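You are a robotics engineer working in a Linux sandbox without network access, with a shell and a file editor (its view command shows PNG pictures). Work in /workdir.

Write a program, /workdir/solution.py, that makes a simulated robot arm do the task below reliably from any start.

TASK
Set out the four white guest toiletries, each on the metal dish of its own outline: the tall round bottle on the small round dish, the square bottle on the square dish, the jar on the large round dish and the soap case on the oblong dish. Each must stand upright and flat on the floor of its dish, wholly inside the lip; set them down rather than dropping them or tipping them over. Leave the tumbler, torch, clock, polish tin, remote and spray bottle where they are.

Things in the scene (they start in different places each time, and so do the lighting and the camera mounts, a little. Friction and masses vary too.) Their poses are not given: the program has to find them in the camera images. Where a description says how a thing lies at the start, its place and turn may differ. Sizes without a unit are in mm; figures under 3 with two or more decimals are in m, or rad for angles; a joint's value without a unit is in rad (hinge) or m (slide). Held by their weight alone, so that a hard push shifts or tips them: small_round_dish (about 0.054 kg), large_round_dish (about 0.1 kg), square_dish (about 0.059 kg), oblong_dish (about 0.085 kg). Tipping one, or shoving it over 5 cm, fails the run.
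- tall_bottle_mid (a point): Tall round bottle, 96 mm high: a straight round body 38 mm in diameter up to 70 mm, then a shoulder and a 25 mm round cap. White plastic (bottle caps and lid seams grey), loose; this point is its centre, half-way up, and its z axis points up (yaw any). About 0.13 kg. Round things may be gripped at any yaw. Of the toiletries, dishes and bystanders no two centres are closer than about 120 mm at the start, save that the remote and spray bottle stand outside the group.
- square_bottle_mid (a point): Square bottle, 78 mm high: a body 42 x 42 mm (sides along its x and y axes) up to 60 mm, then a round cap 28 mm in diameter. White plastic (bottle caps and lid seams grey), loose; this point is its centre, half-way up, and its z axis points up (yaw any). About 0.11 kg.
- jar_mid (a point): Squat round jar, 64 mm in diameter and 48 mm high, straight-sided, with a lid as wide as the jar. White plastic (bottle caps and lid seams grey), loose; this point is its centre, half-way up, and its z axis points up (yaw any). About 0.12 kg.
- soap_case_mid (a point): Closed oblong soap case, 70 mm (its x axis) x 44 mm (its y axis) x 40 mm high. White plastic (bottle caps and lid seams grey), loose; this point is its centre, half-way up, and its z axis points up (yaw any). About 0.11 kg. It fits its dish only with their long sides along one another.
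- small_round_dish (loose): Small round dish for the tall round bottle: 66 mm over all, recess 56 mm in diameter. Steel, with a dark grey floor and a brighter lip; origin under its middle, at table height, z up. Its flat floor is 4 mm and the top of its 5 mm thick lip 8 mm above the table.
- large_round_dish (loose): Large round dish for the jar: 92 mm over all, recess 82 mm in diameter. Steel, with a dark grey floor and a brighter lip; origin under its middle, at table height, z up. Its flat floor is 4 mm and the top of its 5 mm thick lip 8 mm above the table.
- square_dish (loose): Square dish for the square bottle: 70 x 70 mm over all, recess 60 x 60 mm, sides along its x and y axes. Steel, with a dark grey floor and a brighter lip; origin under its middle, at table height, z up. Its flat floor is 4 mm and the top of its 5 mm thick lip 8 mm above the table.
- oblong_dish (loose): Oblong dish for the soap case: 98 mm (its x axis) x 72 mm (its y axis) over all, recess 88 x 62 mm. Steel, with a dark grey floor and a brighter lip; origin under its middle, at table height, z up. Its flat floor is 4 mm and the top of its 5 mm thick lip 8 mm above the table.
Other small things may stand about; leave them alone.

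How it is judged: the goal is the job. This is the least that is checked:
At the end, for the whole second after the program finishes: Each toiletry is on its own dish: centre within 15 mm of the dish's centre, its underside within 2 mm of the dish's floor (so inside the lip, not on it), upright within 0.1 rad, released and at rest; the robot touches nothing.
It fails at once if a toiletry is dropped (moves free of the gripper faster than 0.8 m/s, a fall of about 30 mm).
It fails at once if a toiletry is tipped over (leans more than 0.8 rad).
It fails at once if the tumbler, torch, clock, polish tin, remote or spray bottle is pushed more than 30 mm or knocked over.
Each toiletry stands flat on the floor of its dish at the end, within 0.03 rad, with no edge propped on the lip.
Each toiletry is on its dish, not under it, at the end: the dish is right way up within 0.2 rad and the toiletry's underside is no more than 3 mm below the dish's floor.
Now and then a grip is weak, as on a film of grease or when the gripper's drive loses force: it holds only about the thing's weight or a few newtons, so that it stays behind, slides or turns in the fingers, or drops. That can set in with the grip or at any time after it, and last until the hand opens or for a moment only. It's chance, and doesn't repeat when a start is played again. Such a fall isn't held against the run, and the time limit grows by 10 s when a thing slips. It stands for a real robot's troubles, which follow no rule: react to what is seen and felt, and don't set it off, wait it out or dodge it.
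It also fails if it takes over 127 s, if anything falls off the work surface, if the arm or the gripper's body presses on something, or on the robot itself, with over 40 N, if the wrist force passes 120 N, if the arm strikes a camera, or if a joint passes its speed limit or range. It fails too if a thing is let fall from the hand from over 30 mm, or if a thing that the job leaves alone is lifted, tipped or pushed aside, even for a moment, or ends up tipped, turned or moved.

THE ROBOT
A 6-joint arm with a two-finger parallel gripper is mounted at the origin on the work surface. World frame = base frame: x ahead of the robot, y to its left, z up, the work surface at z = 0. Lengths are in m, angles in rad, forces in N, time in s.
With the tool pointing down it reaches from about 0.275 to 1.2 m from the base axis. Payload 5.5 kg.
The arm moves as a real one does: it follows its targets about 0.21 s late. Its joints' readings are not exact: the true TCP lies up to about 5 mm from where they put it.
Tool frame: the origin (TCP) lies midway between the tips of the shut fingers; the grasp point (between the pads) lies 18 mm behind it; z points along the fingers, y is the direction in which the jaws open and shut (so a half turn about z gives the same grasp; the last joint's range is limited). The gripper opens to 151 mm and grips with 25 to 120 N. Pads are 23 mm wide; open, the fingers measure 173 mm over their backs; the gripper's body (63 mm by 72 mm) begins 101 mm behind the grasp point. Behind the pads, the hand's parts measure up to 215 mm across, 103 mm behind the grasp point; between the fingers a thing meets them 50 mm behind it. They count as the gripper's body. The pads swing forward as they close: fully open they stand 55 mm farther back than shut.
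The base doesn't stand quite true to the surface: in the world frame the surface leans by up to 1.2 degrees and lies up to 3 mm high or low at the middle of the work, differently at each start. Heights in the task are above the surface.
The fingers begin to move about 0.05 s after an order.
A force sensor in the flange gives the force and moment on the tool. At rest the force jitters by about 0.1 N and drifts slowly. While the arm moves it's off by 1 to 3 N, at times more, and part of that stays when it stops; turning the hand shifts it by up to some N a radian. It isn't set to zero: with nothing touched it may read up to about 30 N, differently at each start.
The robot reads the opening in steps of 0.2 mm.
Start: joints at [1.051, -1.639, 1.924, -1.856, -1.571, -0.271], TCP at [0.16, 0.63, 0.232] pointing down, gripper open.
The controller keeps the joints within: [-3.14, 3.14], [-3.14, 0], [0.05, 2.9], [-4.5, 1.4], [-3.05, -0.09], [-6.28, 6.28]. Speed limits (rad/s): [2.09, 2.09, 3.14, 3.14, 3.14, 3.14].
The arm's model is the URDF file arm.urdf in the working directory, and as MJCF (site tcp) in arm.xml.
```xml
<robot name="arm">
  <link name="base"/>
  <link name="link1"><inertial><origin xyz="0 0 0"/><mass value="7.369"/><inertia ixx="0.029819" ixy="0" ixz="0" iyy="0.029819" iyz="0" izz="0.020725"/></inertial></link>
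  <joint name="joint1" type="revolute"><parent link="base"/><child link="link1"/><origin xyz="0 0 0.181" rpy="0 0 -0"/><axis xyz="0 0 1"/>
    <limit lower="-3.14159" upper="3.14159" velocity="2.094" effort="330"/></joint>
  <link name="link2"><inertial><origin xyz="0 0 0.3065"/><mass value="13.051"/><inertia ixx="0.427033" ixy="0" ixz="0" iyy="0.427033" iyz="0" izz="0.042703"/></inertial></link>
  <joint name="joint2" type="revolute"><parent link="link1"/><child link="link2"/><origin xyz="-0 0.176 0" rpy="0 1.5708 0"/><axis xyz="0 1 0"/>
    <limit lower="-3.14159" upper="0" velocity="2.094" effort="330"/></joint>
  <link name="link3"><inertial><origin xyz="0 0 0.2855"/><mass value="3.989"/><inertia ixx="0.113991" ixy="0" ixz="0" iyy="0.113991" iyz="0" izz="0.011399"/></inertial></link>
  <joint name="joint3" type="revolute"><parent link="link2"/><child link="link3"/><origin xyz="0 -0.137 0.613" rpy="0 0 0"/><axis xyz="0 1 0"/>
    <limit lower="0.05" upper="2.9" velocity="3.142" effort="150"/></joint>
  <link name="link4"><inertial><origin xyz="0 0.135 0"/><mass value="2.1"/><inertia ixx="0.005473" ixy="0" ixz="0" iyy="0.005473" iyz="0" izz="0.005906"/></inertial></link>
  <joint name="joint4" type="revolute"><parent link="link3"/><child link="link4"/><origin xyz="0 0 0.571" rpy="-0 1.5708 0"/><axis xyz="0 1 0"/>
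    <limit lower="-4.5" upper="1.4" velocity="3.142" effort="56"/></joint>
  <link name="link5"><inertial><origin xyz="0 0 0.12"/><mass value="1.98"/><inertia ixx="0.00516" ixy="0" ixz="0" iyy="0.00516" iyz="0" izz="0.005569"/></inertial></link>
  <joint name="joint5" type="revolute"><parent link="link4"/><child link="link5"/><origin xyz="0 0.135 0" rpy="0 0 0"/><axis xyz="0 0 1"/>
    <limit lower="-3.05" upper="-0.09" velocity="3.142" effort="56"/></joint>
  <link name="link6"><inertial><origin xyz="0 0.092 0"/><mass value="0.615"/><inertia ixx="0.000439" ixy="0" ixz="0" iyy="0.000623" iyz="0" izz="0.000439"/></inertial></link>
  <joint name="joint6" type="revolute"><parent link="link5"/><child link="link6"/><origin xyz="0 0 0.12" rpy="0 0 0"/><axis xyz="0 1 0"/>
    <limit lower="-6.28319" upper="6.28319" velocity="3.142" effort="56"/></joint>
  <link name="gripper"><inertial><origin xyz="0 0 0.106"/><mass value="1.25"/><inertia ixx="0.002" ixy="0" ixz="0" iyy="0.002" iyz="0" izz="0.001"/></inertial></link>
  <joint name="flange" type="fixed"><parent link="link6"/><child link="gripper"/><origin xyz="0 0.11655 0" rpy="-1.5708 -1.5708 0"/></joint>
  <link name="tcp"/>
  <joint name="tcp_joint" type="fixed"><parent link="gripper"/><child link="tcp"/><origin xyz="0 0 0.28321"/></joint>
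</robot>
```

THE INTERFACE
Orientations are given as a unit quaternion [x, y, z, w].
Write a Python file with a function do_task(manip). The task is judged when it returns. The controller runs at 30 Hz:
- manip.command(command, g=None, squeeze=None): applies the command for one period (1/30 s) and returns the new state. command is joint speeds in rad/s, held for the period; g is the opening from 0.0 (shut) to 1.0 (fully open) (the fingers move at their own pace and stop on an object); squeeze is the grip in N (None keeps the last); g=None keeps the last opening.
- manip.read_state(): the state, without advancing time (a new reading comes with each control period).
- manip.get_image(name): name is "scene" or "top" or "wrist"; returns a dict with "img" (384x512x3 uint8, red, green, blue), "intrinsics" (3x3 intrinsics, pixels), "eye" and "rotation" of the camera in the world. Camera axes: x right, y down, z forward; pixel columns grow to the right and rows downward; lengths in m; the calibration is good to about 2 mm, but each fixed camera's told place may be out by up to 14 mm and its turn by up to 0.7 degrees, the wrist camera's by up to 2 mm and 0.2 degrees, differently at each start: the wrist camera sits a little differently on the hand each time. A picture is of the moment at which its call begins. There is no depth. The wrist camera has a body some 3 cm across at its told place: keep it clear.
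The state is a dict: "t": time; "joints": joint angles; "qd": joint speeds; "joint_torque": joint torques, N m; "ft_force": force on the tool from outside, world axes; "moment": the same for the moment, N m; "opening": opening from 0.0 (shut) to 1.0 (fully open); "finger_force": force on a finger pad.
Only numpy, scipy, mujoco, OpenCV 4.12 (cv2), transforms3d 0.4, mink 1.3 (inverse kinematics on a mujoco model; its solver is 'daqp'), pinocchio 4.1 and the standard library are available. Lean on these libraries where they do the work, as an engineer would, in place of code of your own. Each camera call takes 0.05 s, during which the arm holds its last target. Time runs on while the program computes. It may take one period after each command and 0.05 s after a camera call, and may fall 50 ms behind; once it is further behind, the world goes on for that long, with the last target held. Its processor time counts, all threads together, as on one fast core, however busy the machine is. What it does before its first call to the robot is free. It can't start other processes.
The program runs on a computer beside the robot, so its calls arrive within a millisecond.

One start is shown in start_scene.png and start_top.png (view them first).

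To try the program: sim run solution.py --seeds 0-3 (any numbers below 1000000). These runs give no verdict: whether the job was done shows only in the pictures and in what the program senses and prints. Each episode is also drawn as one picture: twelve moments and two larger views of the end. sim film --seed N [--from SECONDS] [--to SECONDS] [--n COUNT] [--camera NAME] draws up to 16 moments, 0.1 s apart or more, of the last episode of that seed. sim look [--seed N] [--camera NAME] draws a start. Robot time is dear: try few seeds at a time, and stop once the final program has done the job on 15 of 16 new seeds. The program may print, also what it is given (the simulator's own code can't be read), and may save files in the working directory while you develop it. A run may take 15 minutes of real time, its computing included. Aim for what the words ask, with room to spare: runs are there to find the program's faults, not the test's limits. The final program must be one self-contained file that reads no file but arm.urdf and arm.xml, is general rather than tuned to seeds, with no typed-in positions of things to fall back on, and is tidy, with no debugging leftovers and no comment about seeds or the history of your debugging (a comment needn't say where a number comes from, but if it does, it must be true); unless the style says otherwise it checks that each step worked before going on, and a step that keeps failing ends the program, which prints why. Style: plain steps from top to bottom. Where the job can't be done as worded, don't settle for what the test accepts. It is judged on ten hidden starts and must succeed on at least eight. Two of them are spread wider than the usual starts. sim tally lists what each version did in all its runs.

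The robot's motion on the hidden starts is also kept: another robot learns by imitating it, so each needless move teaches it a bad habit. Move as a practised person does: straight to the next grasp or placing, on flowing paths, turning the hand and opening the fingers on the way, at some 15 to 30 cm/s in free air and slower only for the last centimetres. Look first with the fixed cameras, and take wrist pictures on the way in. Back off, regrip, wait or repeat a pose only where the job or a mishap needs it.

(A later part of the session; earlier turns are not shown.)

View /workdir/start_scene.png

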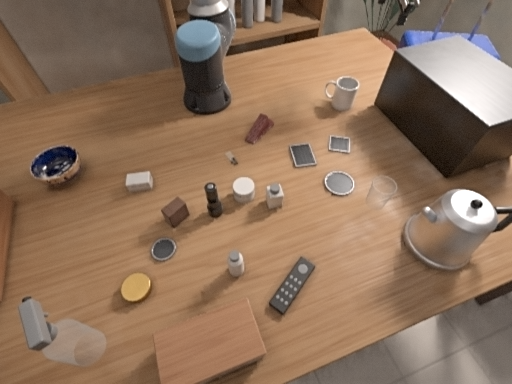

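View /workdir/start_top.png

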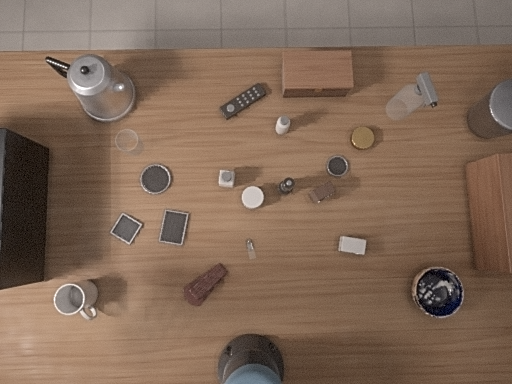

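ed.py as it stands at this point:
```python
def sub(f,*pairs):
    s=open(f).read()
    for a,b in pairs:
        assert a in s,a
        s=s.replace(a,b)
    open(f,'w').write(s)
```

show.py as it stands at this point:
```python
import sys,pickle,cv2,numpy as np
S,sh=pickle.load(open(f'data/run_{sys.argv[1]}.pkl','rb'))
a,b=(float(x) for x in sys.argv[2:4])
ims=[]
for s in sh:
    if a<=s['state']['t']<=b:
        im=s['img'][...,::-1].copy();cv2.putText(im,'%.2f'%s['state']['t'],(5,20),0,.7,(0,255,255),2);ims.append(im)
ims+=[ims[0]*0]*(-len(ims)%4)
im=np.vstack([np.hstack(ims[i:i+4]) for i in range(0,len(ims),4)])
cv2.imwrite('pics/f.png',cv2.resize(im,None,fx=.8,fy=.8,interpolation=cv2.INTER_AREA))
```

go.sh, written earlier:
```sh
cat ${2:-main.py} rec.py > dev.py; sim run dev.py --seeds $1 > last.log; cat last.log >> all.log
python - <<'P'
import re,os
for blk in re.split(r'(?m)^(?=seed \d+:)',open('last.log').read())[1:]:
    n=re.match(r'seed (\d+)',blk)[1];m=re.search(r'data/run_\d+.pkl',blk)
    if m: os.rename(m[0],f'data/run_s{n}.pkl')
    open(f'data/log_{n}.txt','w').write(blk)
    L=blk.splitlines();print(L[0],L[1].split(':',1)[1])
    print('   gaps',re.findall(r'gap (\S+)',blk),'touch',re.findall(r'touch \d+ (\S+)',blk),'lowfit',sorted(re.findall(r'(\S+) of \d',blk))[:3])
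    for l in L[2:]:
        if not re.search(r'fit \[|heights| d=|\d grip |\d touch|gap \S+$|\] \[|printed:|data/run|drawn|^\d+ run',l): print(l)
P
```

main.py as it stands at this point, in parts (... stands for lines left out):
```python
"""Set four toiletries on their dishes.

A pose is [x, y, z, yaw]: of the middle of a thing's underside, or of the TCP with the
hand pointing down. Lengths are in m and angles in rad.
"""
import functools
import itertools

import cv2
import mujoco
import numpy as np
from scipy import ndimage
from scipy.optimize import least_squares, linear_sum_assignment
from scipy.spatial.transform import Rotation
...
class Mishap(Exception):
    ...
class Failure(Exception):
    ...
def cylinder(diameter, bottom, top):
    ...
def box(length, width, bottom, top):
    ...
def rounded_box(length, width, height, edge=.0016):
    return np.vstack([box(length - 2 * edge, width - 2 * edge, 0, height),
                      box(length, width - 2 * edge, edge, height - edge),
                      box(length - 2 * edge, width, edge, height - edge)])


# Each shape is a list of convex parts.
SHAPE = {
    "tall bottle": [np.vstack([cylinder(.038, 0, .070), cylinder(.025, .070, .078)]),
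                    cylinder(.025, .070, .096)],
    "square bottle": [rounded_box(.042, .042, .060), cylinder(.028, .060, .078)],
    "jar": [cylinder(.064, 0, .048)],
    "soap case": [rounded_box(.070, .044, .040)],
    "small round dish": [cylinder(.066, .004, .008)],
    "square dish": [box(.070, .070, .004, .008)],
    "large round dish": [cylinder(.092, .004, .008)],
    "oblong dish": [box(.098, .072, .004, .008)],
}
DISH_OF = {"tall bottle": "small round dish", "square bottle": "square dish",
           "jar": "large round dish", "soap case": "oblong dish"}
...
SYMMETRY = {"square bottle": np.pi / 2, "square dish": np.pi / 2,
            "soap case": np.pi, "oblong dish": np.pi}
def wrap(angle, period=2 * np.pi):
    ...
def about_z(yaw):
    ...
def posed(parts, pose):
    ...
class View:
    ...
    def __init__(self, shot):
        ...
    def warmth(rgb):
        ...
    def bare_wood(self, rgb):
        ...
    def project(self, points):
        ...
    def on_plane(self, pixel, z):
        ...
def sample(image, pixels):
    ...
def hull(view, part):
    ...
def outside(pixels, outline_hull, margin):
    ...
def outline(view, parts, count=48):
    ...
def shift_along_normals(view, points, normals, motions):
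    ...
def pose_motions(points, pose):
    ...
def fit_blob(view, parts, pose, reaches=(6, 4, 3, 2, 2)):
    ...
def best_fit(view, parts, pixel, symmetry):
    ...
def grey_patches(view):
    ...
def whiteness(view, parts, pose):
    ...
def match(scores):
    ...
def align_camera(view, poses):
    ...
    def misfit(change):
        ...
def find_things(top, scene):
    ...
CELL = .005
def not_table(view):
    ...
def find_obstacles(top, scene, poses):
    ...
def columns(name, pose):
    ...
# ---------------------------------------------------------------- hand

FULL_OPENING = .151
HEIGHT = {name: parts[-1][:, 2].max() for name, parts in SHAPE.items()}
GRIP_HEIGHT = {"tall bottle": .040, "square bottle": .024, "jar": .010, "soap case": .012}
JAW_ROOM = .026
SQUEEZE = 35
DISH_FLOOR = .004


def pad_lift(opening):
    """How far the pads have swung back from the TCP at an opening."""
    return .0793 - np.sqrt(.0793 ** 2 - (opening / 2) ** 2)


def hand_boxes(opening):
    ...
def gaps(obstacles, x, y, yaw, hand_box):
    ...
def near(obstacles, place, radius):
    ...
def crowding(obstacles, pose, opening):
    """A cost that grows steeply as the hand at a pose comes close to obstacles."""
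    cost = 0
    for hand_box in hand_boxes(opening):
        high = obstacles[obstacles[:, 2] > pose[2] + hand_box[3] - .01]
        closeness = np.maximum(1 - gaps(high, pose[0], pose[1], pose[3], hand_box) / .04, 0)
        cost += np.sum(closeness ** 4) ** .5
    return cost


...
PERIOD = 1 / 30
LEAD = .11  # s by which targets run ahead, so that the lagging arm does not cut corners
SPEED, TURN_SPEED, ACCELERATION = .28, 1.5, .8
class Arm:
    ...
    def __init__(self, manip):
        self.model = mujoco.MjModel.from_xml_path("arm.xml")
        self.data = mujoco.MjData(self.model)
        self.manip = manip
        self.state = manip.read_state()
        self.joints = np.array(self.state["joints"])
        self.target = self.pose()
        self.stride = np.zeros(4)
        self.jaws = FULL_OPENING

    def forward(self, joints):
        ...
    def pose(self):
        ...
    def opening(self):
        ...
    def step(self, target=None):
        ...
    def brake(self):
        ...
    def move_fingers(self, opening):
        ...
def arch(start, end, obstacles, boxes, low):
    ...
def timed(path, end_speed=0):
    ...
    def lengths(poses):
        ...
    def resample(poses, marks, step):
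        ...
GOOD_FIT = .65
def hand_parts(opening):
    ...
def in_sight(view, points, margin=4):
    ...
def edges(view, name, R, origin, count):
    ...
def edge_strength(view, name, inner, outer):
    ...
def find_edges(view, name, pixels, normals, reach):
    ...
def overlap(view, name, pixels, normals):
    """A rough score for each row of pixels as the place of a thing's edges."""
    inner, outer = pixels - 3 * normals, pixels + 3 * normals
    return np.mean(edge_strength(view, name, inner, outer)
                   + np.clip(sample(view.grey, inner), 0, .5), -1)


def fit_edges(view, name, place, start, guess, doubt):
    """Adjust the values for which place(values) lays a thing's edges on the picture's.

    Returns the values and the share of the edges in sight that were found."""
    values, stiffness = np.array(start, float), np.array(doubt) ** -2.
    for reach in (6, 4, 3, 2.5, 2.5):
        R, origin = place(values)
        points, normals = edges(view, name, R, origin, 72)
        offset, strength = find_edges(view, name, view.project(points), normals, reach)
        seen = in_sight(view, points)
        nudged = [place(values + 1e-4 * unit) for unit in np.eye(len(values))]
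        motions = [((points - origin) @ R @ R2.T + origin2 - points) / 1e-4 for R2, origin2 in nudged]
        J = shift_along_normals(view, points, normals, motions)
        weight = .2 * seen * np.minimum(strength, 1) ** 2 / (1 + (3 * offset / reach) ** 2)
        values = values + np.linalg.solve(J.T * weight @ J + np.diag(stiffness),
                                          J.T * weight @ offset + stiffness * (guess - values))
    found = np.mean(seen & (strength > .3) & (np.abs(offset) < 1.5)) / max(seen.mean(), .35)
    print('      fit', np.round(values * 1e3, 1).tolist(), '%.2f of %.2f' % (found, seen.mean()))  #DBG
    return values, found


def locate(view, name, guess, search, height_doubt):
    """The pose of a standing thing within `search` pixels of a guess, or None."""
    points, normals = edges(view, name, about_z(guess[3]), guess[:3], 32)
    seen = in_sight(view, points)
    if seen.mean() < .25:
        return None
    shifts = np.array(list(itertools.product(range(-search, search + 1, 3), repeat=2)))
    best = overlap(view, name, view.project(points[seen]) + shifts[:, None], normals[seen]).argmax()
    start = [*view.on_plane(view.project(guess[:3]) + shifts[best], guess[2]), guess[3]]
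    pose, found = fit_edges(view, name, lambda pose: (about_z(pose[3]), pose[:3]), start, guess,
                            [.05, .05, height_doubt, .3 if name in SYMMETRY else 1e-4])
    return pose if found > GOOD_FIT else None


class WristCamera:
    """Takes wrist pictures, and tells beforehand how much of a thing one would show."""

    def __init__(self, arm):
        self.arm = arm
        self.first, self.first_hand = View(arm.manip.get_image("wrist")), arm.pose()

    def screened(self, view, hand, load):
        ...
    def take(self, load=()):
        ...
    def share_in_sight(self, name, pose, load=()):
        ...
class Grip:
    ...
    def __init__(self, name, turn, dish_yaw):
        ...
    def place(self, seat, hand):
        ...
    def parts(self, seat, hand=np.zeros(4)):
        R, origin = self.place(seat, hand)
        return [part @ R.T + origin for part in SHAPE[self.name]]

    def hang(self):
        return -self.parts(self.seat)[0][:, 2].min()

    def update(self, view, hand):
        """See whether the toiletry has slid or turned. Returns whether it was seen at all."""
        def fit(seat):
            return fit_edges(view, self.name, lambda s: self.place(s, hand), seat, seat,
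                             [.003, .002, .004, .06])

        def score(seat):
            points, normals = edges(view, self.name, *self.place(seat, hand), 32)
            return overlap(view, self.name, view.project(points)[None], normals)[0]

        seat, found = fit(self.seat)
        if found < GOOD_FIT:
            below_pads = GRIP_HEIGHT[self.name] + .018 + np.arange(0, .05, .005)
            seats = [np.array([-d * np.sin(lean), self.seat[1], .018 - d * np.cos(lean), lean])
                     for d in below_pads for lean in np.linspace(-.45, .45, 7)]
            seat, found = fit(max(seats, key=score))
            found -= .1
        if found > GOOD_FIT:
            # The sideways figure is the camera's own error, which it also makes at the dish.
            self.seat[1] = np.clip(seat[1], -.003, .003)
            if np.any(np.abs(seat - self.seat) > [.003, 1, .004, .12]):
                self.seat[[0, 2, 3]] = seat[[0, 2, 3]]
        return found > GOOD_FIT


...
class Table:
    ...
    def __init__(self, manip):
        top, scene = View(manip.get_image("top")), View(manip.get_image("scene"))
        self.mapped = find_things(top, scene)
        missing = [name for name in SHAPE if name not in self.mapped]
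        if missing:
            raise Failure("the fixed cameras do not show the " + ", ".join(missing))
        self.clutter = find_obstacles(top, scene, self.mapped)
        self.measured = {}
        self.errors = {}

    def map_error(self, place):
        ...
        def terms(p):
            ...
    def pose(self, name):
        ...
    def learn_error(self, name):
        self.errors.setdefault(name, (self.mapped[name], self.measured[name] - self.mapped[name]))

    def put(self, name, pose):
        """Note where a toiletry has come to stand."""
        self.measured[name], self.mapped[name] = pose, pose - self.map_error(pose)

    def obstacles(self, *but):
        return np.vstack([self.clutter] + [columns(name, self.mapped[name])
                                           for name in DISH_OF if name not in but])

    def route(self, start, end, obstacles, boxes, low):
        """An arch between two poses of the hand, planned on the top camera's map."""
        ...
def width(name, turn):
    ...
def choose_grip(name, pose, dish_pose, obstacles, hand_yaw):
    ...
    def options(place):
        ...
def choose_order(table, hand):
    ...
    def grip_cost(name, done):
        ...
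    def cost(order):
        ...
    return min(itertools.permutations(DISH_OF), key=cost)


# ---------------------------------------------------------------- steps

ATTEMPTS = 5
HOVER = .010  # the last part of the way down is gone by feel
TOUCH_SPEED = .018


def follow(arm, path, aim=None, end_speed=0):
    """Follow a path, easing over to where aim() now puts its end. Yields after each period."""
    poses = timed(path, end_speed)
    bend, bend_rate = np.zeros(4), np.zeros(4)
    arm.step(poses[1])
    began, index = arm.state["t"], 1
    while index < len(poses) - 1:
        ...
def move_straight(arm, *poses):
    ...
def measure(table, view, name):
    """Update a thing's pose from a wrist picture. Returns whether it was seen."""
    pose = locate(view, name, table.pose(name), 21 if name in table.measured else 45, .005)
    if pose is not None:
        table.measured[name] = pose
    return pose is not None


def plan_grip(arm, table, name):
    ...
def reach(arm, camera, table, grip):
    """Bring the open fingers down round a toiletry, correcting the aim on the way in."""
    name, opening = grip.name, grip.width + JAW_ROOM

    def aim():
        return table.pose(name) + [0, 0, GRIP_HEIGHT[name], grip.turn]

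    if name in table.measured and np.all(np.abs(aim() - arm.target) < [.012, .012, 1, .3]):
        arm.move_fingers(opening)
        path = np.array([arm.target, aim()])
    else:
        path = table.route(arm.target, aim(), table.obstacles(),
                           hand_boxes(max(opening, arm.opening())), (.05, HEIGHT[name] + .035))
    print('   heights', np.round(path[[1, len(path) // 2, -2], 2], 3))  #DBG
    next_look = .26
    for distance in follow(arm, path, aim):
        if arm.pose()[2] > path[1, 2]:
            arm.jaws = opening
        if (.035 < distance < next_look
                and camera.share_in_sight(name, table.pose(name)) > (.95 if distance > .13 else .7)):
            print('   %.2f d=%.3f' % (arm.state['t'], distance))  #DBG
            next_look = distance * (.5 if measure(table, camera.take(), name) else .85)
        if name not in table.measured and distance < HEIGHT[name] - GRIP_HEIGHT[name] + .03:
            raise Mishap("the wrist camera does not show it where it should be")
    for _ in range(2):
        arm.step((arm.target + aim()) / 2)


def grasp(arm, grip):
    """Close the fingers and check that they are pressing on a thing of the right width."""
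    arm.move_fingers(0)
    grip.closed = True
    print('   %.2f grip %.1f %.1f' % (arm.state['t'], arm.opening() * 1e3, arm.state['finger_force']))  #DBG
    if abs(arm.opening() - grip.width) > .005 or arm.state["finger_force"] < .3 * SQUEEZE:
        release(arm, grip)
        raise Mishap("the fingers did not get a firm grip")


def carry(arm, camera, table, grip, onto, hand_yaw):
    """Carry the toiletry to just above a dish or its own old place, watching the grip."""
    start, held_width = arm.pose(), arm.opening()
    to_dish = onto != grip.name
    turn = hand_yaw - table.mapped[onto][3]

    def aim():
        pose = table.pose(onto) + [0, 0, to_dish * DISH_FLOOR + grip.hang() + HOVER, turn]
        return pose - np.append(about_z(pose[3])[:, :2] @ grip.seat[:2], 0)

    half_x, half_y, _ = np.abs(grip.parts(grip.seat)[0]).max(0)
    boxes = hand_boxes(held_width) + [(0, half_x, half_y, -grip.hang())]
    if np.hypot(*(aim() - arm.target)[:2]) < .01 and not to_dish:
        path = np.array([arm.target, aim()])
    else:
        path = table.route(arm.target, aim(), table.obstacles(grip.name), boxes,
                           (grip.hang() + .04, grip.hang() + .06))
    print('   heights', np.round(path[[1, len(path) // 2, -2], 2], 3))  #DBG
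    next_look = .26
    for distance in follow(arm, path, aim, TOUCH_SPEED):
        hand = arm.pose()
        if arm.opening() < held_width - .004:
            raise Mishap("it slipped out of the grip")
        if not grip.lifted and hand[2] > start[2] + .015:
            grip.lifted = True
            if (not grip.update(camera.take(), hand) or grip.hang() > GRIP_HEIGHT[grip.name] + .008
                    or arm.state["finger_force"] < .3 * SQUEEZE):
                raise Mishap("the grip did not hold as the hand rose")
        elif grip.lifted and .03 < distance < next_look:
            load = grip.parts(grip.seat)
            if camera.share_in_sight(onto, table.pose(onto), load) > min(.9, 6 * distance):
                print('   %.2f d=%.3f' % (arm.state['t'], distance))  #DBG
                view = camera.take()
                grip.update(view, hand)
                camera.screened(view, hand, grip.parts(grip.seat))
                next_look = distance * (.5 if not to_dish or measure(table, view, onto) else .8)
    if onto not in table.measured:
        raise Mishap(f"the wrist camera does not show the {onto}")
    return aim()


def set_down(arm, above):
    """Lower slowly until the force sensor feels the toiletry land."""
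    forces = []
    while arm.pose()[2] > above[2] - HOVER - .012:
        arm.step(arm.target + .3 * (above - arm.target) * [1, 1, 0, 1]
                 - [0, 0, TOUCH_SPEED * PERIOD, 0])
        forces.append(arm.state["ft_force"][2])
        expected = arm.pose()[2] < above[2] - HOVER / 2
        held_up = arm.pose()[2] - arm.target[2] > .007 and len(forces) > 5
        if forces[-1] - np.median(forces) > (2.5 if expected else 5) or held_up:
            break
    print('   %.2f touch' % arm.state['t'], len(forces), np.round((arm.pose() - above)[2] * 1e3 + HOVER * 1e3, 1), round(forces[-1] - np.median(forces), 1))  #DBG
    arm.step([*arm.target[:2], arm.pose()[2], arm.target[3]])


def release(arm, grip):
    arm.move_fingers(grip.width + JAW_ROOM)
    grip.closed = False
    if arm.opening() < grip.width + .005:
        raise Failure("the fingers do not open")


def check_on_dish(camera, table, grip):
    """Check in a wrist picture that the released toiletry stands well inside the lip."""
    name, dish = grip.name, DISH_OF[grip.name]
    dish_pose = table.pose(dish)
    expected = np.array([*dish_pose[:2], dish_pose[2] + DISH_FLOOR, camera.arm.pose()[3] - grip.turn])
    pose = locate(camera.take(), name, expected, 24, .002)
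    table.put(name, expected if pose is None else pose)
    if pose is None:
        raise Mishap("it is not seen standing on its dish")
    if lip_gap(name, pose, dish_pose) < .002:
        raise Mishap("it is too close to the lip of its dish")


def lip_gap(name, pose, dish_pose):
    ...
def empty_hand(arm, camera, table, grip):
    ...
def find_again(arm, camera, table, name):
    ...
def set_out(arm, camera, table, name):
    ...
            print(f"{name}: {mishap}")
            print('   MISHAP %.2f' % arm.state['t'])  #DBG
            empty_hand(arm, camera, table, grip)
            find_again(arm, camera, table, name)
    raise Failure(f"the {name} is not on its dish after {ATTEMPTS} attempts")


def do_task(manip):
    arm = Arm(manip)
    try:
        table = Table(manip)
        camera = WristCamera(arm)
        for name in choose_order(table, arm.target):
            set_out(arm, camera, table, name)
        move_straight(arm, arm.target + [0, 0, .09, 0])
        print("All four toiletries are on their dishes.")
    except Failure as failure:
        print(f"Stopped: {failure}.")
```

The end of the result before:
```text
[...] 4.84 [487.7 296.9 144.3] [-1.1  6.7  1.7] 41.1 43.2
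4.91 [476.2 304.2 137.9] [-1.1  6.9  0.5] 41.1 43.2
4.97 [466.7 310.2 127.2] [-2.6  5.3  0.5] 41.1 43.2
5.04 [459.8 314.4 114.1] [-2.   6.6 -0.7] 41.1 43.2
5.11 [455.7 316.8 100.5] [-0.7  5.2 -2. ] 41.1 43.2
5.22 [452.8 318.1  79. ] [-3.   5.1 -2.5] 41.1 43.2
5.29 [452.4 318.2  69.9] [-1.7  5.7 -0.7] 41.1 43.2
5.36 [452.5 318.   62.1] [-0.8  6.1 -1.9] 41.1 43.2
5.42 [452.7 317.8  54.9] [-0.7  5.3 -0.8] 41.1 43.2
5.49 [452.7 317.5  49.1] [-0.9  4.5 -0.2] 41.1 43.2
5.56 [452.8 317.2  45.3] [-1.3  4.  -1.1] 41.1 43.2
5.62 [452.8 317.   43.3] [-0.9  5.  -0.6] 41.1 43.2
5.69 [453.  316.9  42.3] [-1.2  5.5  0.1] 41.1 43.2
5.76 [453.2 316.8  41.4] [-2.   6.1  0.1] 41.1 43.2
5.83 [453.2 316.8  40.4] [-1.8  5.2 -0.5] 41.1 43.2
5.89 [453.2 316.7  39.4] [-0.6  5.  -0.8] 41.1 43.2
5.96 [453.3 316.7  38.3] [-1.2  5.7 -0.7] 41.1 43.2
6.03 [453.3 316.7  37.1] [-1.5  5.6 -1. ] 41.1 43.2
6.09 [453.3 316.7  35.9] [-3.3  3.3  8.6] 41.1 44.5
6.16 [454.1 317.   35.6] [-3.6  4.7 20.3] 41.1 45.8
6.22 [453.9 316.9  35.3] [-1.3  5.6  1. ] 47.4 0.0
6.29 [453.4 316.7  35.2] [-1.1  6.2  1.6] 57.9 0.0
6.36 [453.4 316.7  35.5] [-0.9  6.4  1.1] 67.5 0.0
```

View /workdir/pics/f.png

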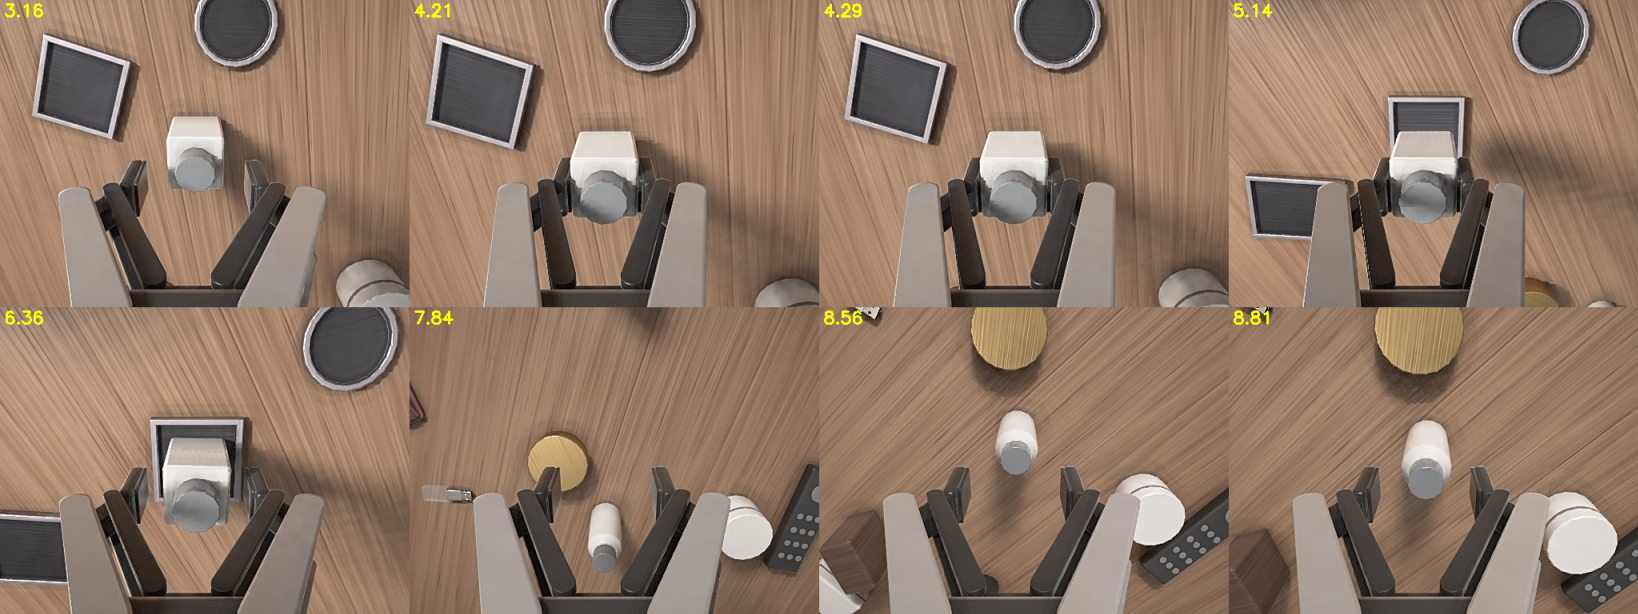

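```bash
cd /workdir; python - <<'E'
from ed import sub
s=open('main.py').read()
a=s.index('def locate');b=s.index('class WristCamera')
s=s[:a]+'''def locate(view, name, guess, search, height_doubt, turns=(0,), least=GOOD_FIT):
    """The pose of a standing thing within `search` pixels of a guess, or None."""
    shifts = np.array(list(itertools.product(range(-search, search + 1, 3), repeat=2)))
    starts = []
    for yaw in guess[3] + np.array(turns if name in SYMMETRY else [0]):
        points, normals = edges(view, name, about_z(yaw), guess[:3], 32)
        seen = in_sight(view, points)
        if seen.mean() < .25:
            return None
        scores = overlap(view, name, view.project(points[seen]) + shifts[:, None], normals[seen])
        pixel = view.project(guess[:3]) + shifts[scores.argmax()]
        starts.append((scores.max(), *view.on_plane(pixel, guess[2]), yaw))
    pose, found = fit_edges(view, name, lambda pose: (about_z(pose[3]), pose[:3]), max(starts)[1:],
                            [.05, .05, height_doubt, .3 if name in SYMMETRY else 1e-4])
    return pose if found > least else None


'''+s[b:]
a=s.index('def set_down');b=s.index('def release')
s=s[:a]+'''def set_down(arm, grip, above):
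    """Lower slowly until the force sensor feels the toiletry land."""
    landing = above[2] - HOVER
    while arm.pose()[2] > landing - grip.slid() - .012:
        arm.step(arm.target + .3 * (above - arm.target) * [1, 1, 0, 1]
                 - [0, 0, TOUCH_SPEED * PERIOD, 0])
        height = arm.pose()[2]
        if arm.push() > (2.5 if height < landing + .005 else 5) or height > arm.target[2] + .008:
            break
    print('   %.2f touch' % arm.state['t'], 0, np.round((arm.pose()[2] - landing) * 1e3, 1), round(arm.push(), 1))  #DBG
    arm.step([*arm.target[:2], arm.pose()[2], arm.target[3]])


'''+s[b:]
a=s.index('def check_on_dish');b=s.index('def do_task')
s=s[:a]+'''def is_on_dish(table, view, name):
    """Whether a toiletry stands well inside its dish's lip."""
    dish = DISH_OF[name]
    if np.hypot(*(table.pose(name) - table.pose(dish))[:2]) > .02:
        return False
    parts = posed(SHAPE[name], table.pose(name))
    view.screens += [hull(view, part) for part in parts]
    seen = locate(view, dish, table.pose(dish), 9, .002)
    dish_pose = table.pose(dish) if seen is None else seen
    recess = SHAPE[dish][0].max(0)[:2] - LIP
    body = ((parts[0] - dish_pose[:3]) @ about_z(dish_pose[3]))[:, :2]
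    spread = np.abs(body) if name in SYMMETRY else np.hypot(*body.T)[:, None]
    print('   gap %.1f' % (1e3 * np.min(recess - spread)))  #DBG
    return dish in table.measured and np.min(recess - spread) > .002


def check_on_dish(arm, camera, table, grip):
    """Check in a wrist picture that the released toiletry stands where it should."""
    view = camera.take()
    below = arm.pose() - [0, 0, grip.hang(), grip.turn]
    below[2] = table.pose(DISH_OF[grip.name])[2] + DISH_FLOOR
    pose = locate(view, grip.name, below, 18, .002, least=.55)
    if pose is None:
        raise Mishap("it is not seen standing on its dish")
    table.put(grip.name, pose)
    if not is_on_dish(table, view, grip.name):
        raise Mishap("it is too close to the lip of its dish")


def empty_hand(arm, camera, table, grip):
    """Stop, set a toiletry still held down at the nearer end of its way, and let go."""
    name, dish = grip.name, DISH_OF[grip.name]
    for _ in range(ATTEMPTS):
        arm.brake()
        if not grip.closed:
            return
        if arm.state["finger_force"] < 1:
            arm.move_fingers(.010)
        try:
            if arm.opening() > .018:
                grip.lifted = True
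                if not grip.update(camera.take(), arm.pose()):
                    grip.seat[2] = -HEIGHT[name]
                onto = min((place for place in (name, dish) if place in table.measured),
                           key=lambda place: np.hypot(*(table.pose(place) - arm.target)[:2]))
                set_down(arm, grip, carry(arm, camera, table, grip, onto))
            release(arm, grip)
            return
        except Mishap as mishap:
            print(f"{name}: {mishap}")
    raise Failure(f"the {name} cannot be set down")


def find_under_hand(arm, camera, table, name):
    """Look for a toiletry at its old place and under the hand. Returns the picture if found."""
    view, old = camera.take(), table.pose(name)
    below = np.append(arm.pose()[:2], [table.map_error(arm.pose())[2], old[3]])
    for guess in (old, below):
        if np.hypot(*(guess - below)[:2]) < .1:
            pose = locate(view, name, guess, 48, .003, np.arange(-6, 6) * np.pi / 12, least=.72)
            if pose is not None and table.is_vacant(pose, name):
                table.put(name, pose)
                return view
    return None


def find_again(arm, camera, table, name):
    """Find a toiletry after a mishap. Returns whether it has ended up on its dish."""
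    for last_look in (False, True):
        view = find_under_hand(arm, camera, table, name)
        if view:
            return is_on_dish(table, view, name)
        if table.find_stray(name):
            return False
        if not last_look:
            move_straight(arm, [*arm.target[:2], max(arm.target[2] + .08, .15), arm.target[3]])
    raise Failure(f"the {name} is not seen standing upright anywhere")


def set_out(arm, camera, table, name):
    """Put one toiletry on its dish."""
    for _ in range(ATTEMPTS):
        grip = plan_grip(arm, table, name)
        try:
            reach(arm, camera, table, grip)
            grasp(arm, grip)
            above_dish = carry(arm, camera, table, grip, DISH_OF[name])
            set_down(arm, grip, above_dish)
            release(arm, grip)
            check_on_dish(arm, camera, table, grip)
            return
        except Mishap as mishap:
            print(f"{name}: {mishap}")
            print('   MISHAP %.2f' % arm.state['t'])  #DBG
            empty_hand(arm, camera, table, grip)
            if find_again(arm, camera, table, name):
                return
    raise Failure(f"the {name} is not on its dish after {ATTEMPTS} attempts")


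'''+s[b:]
open('main.py','w').write(s)
sub('main.py',
('def fit_edges(view, name, place, start, guess, doubt)','def fit_edges(view, name, place, guess, doubt)'),('np.array(start, float), np.array(doubt)','np.array(guess, float), np.array(doubt)'),
('hand), seat, seat,','hand), seat,'),
('[cylinder(.066, .004, .008)],','[cylinder(.065, .004, .008)],  # looks 1 mm under its nominal size'),
('hand_box) / .04, 0)','hand_box) / .032, 0)'),
('DISH_FLOOR = .004\n','DISH_FLOOR, LIP = .004, .005\n'),
('''        self.jaws = FULL_OPENING
''','''        self.jaws = FULL_OPENING
        self.forces = collections.deque(maxlen=11)
'''),('import functools','import collections\nimport functools'),
('''SQUEEZE)

    def brake''','''SQUEEZE)
        self.forces.append(self.state["ft_force"][2])

    def push(self):
        """How much the upward force on the hand has just risen."""
        return self.forces[-1] - np.median(self.forces)

    def brake'''),
('''    def update(self''','''    def slid(self):
        return self.hang() - GRIP_HEIGHT[self.name]

    def update(self'''),
('''        top, scene = View(manip''','''        self.manip = manip
        top, scene = View(manip'''),
('''        self.measured = {}
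''','''        self.cameras = {"top": top, "scene": scene}
        self.measured = {}
'''),
('''    def obstacles(self''','''    def is_vacant(self, pose, name):
        """Whether no toiletry other than the named one is known to stand at a pose."""
        return all(np.hypot(*(self.pose(other) - pose)[:2]) > .035
                   for other in DISH_OF if other != name)

    def find_stray(self, name):
        """Look for a toiletry anew with the fixed cameras. Returns whether it was found."""
        views = []
        for camera, aligned in self.cameras.items():
            views.append(View(self.manip.get_image(camera)))
            views[-1].eye, views[-1].R = aligned.eye, aligned.R
        found = []
        for view, other in (views, views[::-1]):
            for pixel in grey_patches(view):
                pose, score = best_fit(view, SHAPE[name], pixel, SYMMETRY.get(name))
                if (score > .6 and whiteness(view, SHAPE[name], pose) > .5
                        and self.is_vacant(pose + self.map_error(pose), name)):
                    found.append((score + fit_blob(other, SHAPE[name], pose, (3, 2))[1], *pose))
        print('   stray', np.round(found, 3).tolist())  #DBG
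        if found:
            self.mapped[name] = np.array(max(found)[1:])
            self.measured.pop(name, None)
        return bool(found)

    def obstacles(self'''),
('''    pose = locate(view, name, table.pose(name), 21 if name in table.measured else 45, .005)
''','''    if name in table.measured:
        pose = locate(view, name, table.pose(name), 21, .005)
    else:
        pose = locate(view, name, table.pose(name), 45, .005, turns=(-.25, 0, .25))
'''),
('''        if arm.pose()[2] > path[1, 2]:
            arm.jaws = opening
''','''        if arm.pose()[2] > path[1, 2] - .002:
            arm.jaws = opening
        if arm.push() > BUMP:
            move_straight(arm, arm.pose() + [0, 0, .05, 0])
            raise Mishap("the fingers met something on the way down")
'''),
('''        arm.step((arm.target + aim()) / 2)
''','''        arm.step((arm.target + aim()) / 2)
    table.learn_error(name)
'''),
('''abs(arm.opening() - grip.width) > .005 or arm.state["finger_force"] < .3 * SQUEEZE''','''abs(arm.opening() - grip.width) > .003 or arm.state["finger_force"] < FIRM'''),
('''TOUCH_SPEED = .018
''','''TOUCH_SPEED = .018
FIRM = .6 * SQUEEZE  # N on a pad, below which a grip counts as weak
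BUMP = 15  # N
'''),
('grip, onto, hand_yaw):','grip, onto):'),
('''    turn = hand_yaw - table.mapped[onto][3]
''','''    turn = grip.dish_yaw - table.mapped[onto][3] if to_dish else grip.turn
    lifting = not grip.lifted
'''),
('< .01 and not to_dish:','< .01:'),
('''        if not grip.lifted and hand''','''        if arm.push() > BUMP and distance > .005:
            move_straight(arm, hand + [0, 0, .02, 0])
            raise Mishap("it met something on the way down")
        if lifting and hand[2] < start[2] + .05 and np.hypot(*(hand - start)[:2]) < .01 and arm.state["finger_force"] < FIRM:
            raise Mishap("the grip went weak as the hand rose")
        if not grip.lifted and hand'''),
('''            if (not grip.update(camera.take(), hand) or grip.hang() > GRIP_HEIGHT[grip.name] + .008
                    or arm.state["finger_force"] < .3 * SQUEEZE):
                raise Mishap("the grip did not hold as the hand rose")
        elif grip.lifted and .03''','''            grip.update(camera.take(), hand)
            if grip.slid() > .008:
                raise Mishap("it slid in the fingers as the hand rose")
        elif np.linalg.norm((hand - start)[:3]) > .06 and .03'''),
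('''    return aim()

''','''    table.learn_error(onto)
    return aim()

'''),
('''            if arm.opening() > .018:
                grip.lifted = True
''','''            if arm.opening() > .018:
                arm.jaws, grip.lifted = 0, True
'''))
E
cat > inj.py <<'E'

# ---- development only: loosens the fingers on purpose to exercise the recovery code
_step=Arm.step;_grasp=grasp;_n=[];_cur={}
def grasp(arm,grip):
    _grasp(arm,grip);_cur.clear()
    if grip.name not in _n:
        _n.append(grip.name);_cur.update(kind=PLAN[grip.name],p=arm.pose(),w=arm.opening(),left=None)
def _s(self,target=None):
    j=self.jaws
    if _cur and j==0:
        d=self.pose()-_cur['p'];k=_cur['kind']
        if _cur['left'] is None and ((k=='stay' and d[2]>.0005) or (k=='drop' and np.hypot(*d[:2])>.09) or (k=='late' and np.hypot(*d[:2])>.06 and d[2]<.05)):
            _cur['left']=8
        if _cur['left']:
            _cur['left']-=1;self.jaws=_cur['w']+.003
    _step(self,target);self.jaws=j
Arm.step=_s
E
(cat main.py inj.py; echo "PLAN={'tall bottle':'stay','square bottle':'late','jar':'drop','soap case':'drop'}") > m2.py; bash go.sh 7-8 m2.py
```

```text
seed 7: ran (8.71 s, 0.64 s of it while the program computed)  {'wrist_N': 9.99, 'joint_speed': 0.49}
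   gaps [] touch [] lowfit ['0.35', '0.41', '0.73']
    soap case: it slipped out of the grip
       MISHAP 5.13
       stray []
       stray []
    Stopped: the soap case is not seen standing upright anywhere.
       WEAK 5.03 [0, 0, 0]
seed 8: ran (37.08 s, 0.82 s of it while the program computed)  {'wrist_N': 24.19, 'joint_speed': 0.43}
   gaps ['7.4'] touch ['0.2'] lowfit ['0.25', '0.27', '0.29']
    jar: it slipped out of the grip
       MISHAP 5.90
       stray [[1.069, 0.55, -0.329, -0.0, 0.097]]
    jar: the wrist camera does not show it where it should be
       MISHAP 9.52
       stray [[1.026, 0.534, 0.21, 0.0, 1.013]]
    soap case: it slipped out of the grip
       MISHAP 20.15
       stray [[1.249, 0.527, 0.18, -0.0, 0.891], [1.285, 0.39, -0.326, -0.0, 1.353]]
    soap case: the wrist camera does not show it where it should be
       MISHAP 23.75
       stray [[1.271, 0.527, 0.18, -0.0, 0.878]]
    soap case: the fingers did not get a firm grip
       MISHAP 27.88
       stray [[1.271, 0.39, -0.326, -0.0, 1.356]]
    soap case: the wrist camera does not show it where it should be
       MISHAP 31.03
       stray [[1.228, 0.525, 0.181, -0.0, 0.87]]
    soap case: the fingers did not get a firm grip
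       MISHAP 35.16
       stray [[1.269, 0.39, -0.326, -0.0, 1.354]]
    Stopped: the soap case is not on its dish after 5 attempts.
       WEAK 5.80 [0, 0, 0]
       WEAK 20.05 [0, 0, 0]
```

```bash
cd /workdir; python show.py s7 5 7.3; cp pics/f.png pics/g.png; python show.py s8 5.5 24.5; sed -n 10,100p data/log_8.txt
```

View /workdir/pics/g.png

View /workdir/pics/f.png

```text
       3.80 d=0.052
          fit [475.6, 13.5, -0.7, -30.3] 0.94 of 1.00
       4.58 grip 63.0 37.2
       heights [0.05  0.135 0.07 ]
          fit [-0.4, 0.1, -9.3, 19.1] 0.98 of 0.56
    jar: it slipped out of the grip
       MISHAP 5.90
          fit [633.2, 276.5, 1.4, -30.3] 0.41 of 1.00
       stray [[1.069, 0.55, -0.329, -0.0, 0.097]]
    jar [0. 0.] [1.58 1.58] [551.0, -323.0, -0.0, 97.0] [640.0, 269.0, -0.0, 116.0]
       heights [0.121 0.166 0.083]
       8.75 d=0.206
          fit [558.2, -306.8, -7.7, 96.7] 0.44 of 1.00
       8.97 d=0.173
          fit [557.6, -311.6, -9.2, 96.7] 0.40 of 1.00
       9.12 d=0.145
          fit [557.1, -314.4, -10.4, 96.7] 0.44 of 1.00
       9.23 d=0.122
          fit [556.9, -316.4, -12.6, 96.7] 0.42 of 1.00
       9.35 d=0.099
          fit [557.9, -317.3, -14.2, 96.7] 0.45 of 1.00
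       9.43 d=0.081
          fit [556.4, -316.8, -14.3, 96.7] 0.40 of 1.00
       9.52 d=0.066
          fit [556.1, -316.3, -14.4, 96.7] 0.39 of 1.00
    jar: the wrist camera does not show it where it should be
       MISHAP 9.52
          fit [560.4, -309.8, -2.2, 96.7] 0.37 of 1.00
          fit [561.0, -311.0, -2.1, 96.7] 0.42 of 1.00
       stray [[1.026, 0.534, 0.21, 0.0, 1.013]]
    jar [0. 0.] [1.58 1.58] [536.0, 216.0, -0.0, 1013.0] [640.0, 269.0, -0.0, 116.0]
       heights [0.05  0.166 0.083]
       12.12 d=0.171
          fit [538.2, 216.5, 1.7, 1012.9] 1.00 of 1.00
       12.53 d=0.082
          fit [537.4, 215.4, -0.8, 1012.9] 0.93 of 1.00
       12.75 d=0.041
          fit [537.2, 214.9, -1.1, 1012.9] 0.91 of 1.00
       13.47 grip 63.0 37.6
       heights [0.05  0.135 0.07 ]
          fit [-0.4, 0.2, -9.4, 14.7] 0.92 of 0.57
       14.02 d=0.122
          fit [-0.5, 0.2, -9.7, 14.6] 0.89 of 0.57
          fit [641.9, 270.4, 0.6, 116.4] 1.00 of 1.00
       14.70 d=0.055
          fit [-0.5, 0.2, -9.9, 15.6] 0.98 of 0.57
          fit [640.4, 270.9, -1.5, 116.4] 1.00 of 0.62
       15.88 touch 0 0.2 20.0
          fit [641.5, 271.0, 3.3, 1012.9] 0.97 of 0.94
          fit [639.9, 270.6, -1.2, 116.4] 1.00 of 0.50
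       gap 7.4
    soap case [0. 0.] [ 0.36 -0.83] [596.0, 109.0, -1.0, 364.0] [461.0, 249.0, -1.0, 2311.0]
       heights [0.053 0.112 0.074]
       17.37 d=0.112
          fit [592.8, 106.8, -1.1, 403.2] 0.79 of 0.66
       17.85 d=0.051
          fit [593.4, 108.7, -0.9, 399.8] 0.71 of 1.00
       18.67 grip 43.1 37.5
       heights [0.051 0.136 0.071]
          fit [-0.4, 0.0, -10.8, 63.3] 0.88 of 0.53
    soap case: it slipped out of the grip
       MISHAP 20.15
          fit [476.2, 236.4, -5.1, 853.2] 0.27 of 1.00
       stray [[1.249, 0.527, 0.18, -0.0, 0.891], [1.285, 0.39, -0.326, -0.0, 1.353]]
    soap case [0. 0.] [-1.79 -0.83] [391.0, -320.0, -0.0, 1353.0] [460.0, 249.0, -1.0, 2311.0]
       heights [0.086 0.116 0.075]
       23.25 d=0.126
          fit [389.3, -324.6, -9.2, 1246.7] 0.41 of 0.94
       23.40 d=0.103
          fit [388.5, -327.5, -6.4, 1252.6] 0.42 of 1.00
       23.55 d=0.084
          fit [387.4, -330.9, -3.4, 1254.2] 0.51 of 1.00
       23.67 d=0.067
          fit [387.2, -331.8, -4.3, 1256.8] 0.55 of 1.00
       23.75 d=0.053
          fit [387.3, -331.9, -5.6, 1262.4] 0.51 of 1.00
    soap case: the wrist camera does not show it where it should be
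       MISHAP 23.75
          fit [376.2, -321.8, 0.9, -244.9] 0.48 of 0.81
          fit [376.8, -325.3, 0.1, 2695.6] 0.47 of 0.82
       stray [[1.271, 0.527, 0.18, -0.0, 0.878]]
    soap case [0. 0.] [-2.26 -0.83] [528.0, 187.0, -1.0, 878.0] [460.0, 249.0, -1.0, 2311.0]
       heights [0.05  0.131 0.074]
       26.43 d=0.125
          fit [527.1, 190.0, 5.3, 901.3] 0.86 of 0.66
       26.77 d=0.058
          fit [529.1, 189.2, 1.2, 881.2] 0.43 of 1.00
       26.86 d=0.042
          fit [528.6, 188.5, 2.4, 890.4] 0.37 of 1.00
       27.64 grip 38.8 37.3
    soap case: the fingers did not get a firm grip
```

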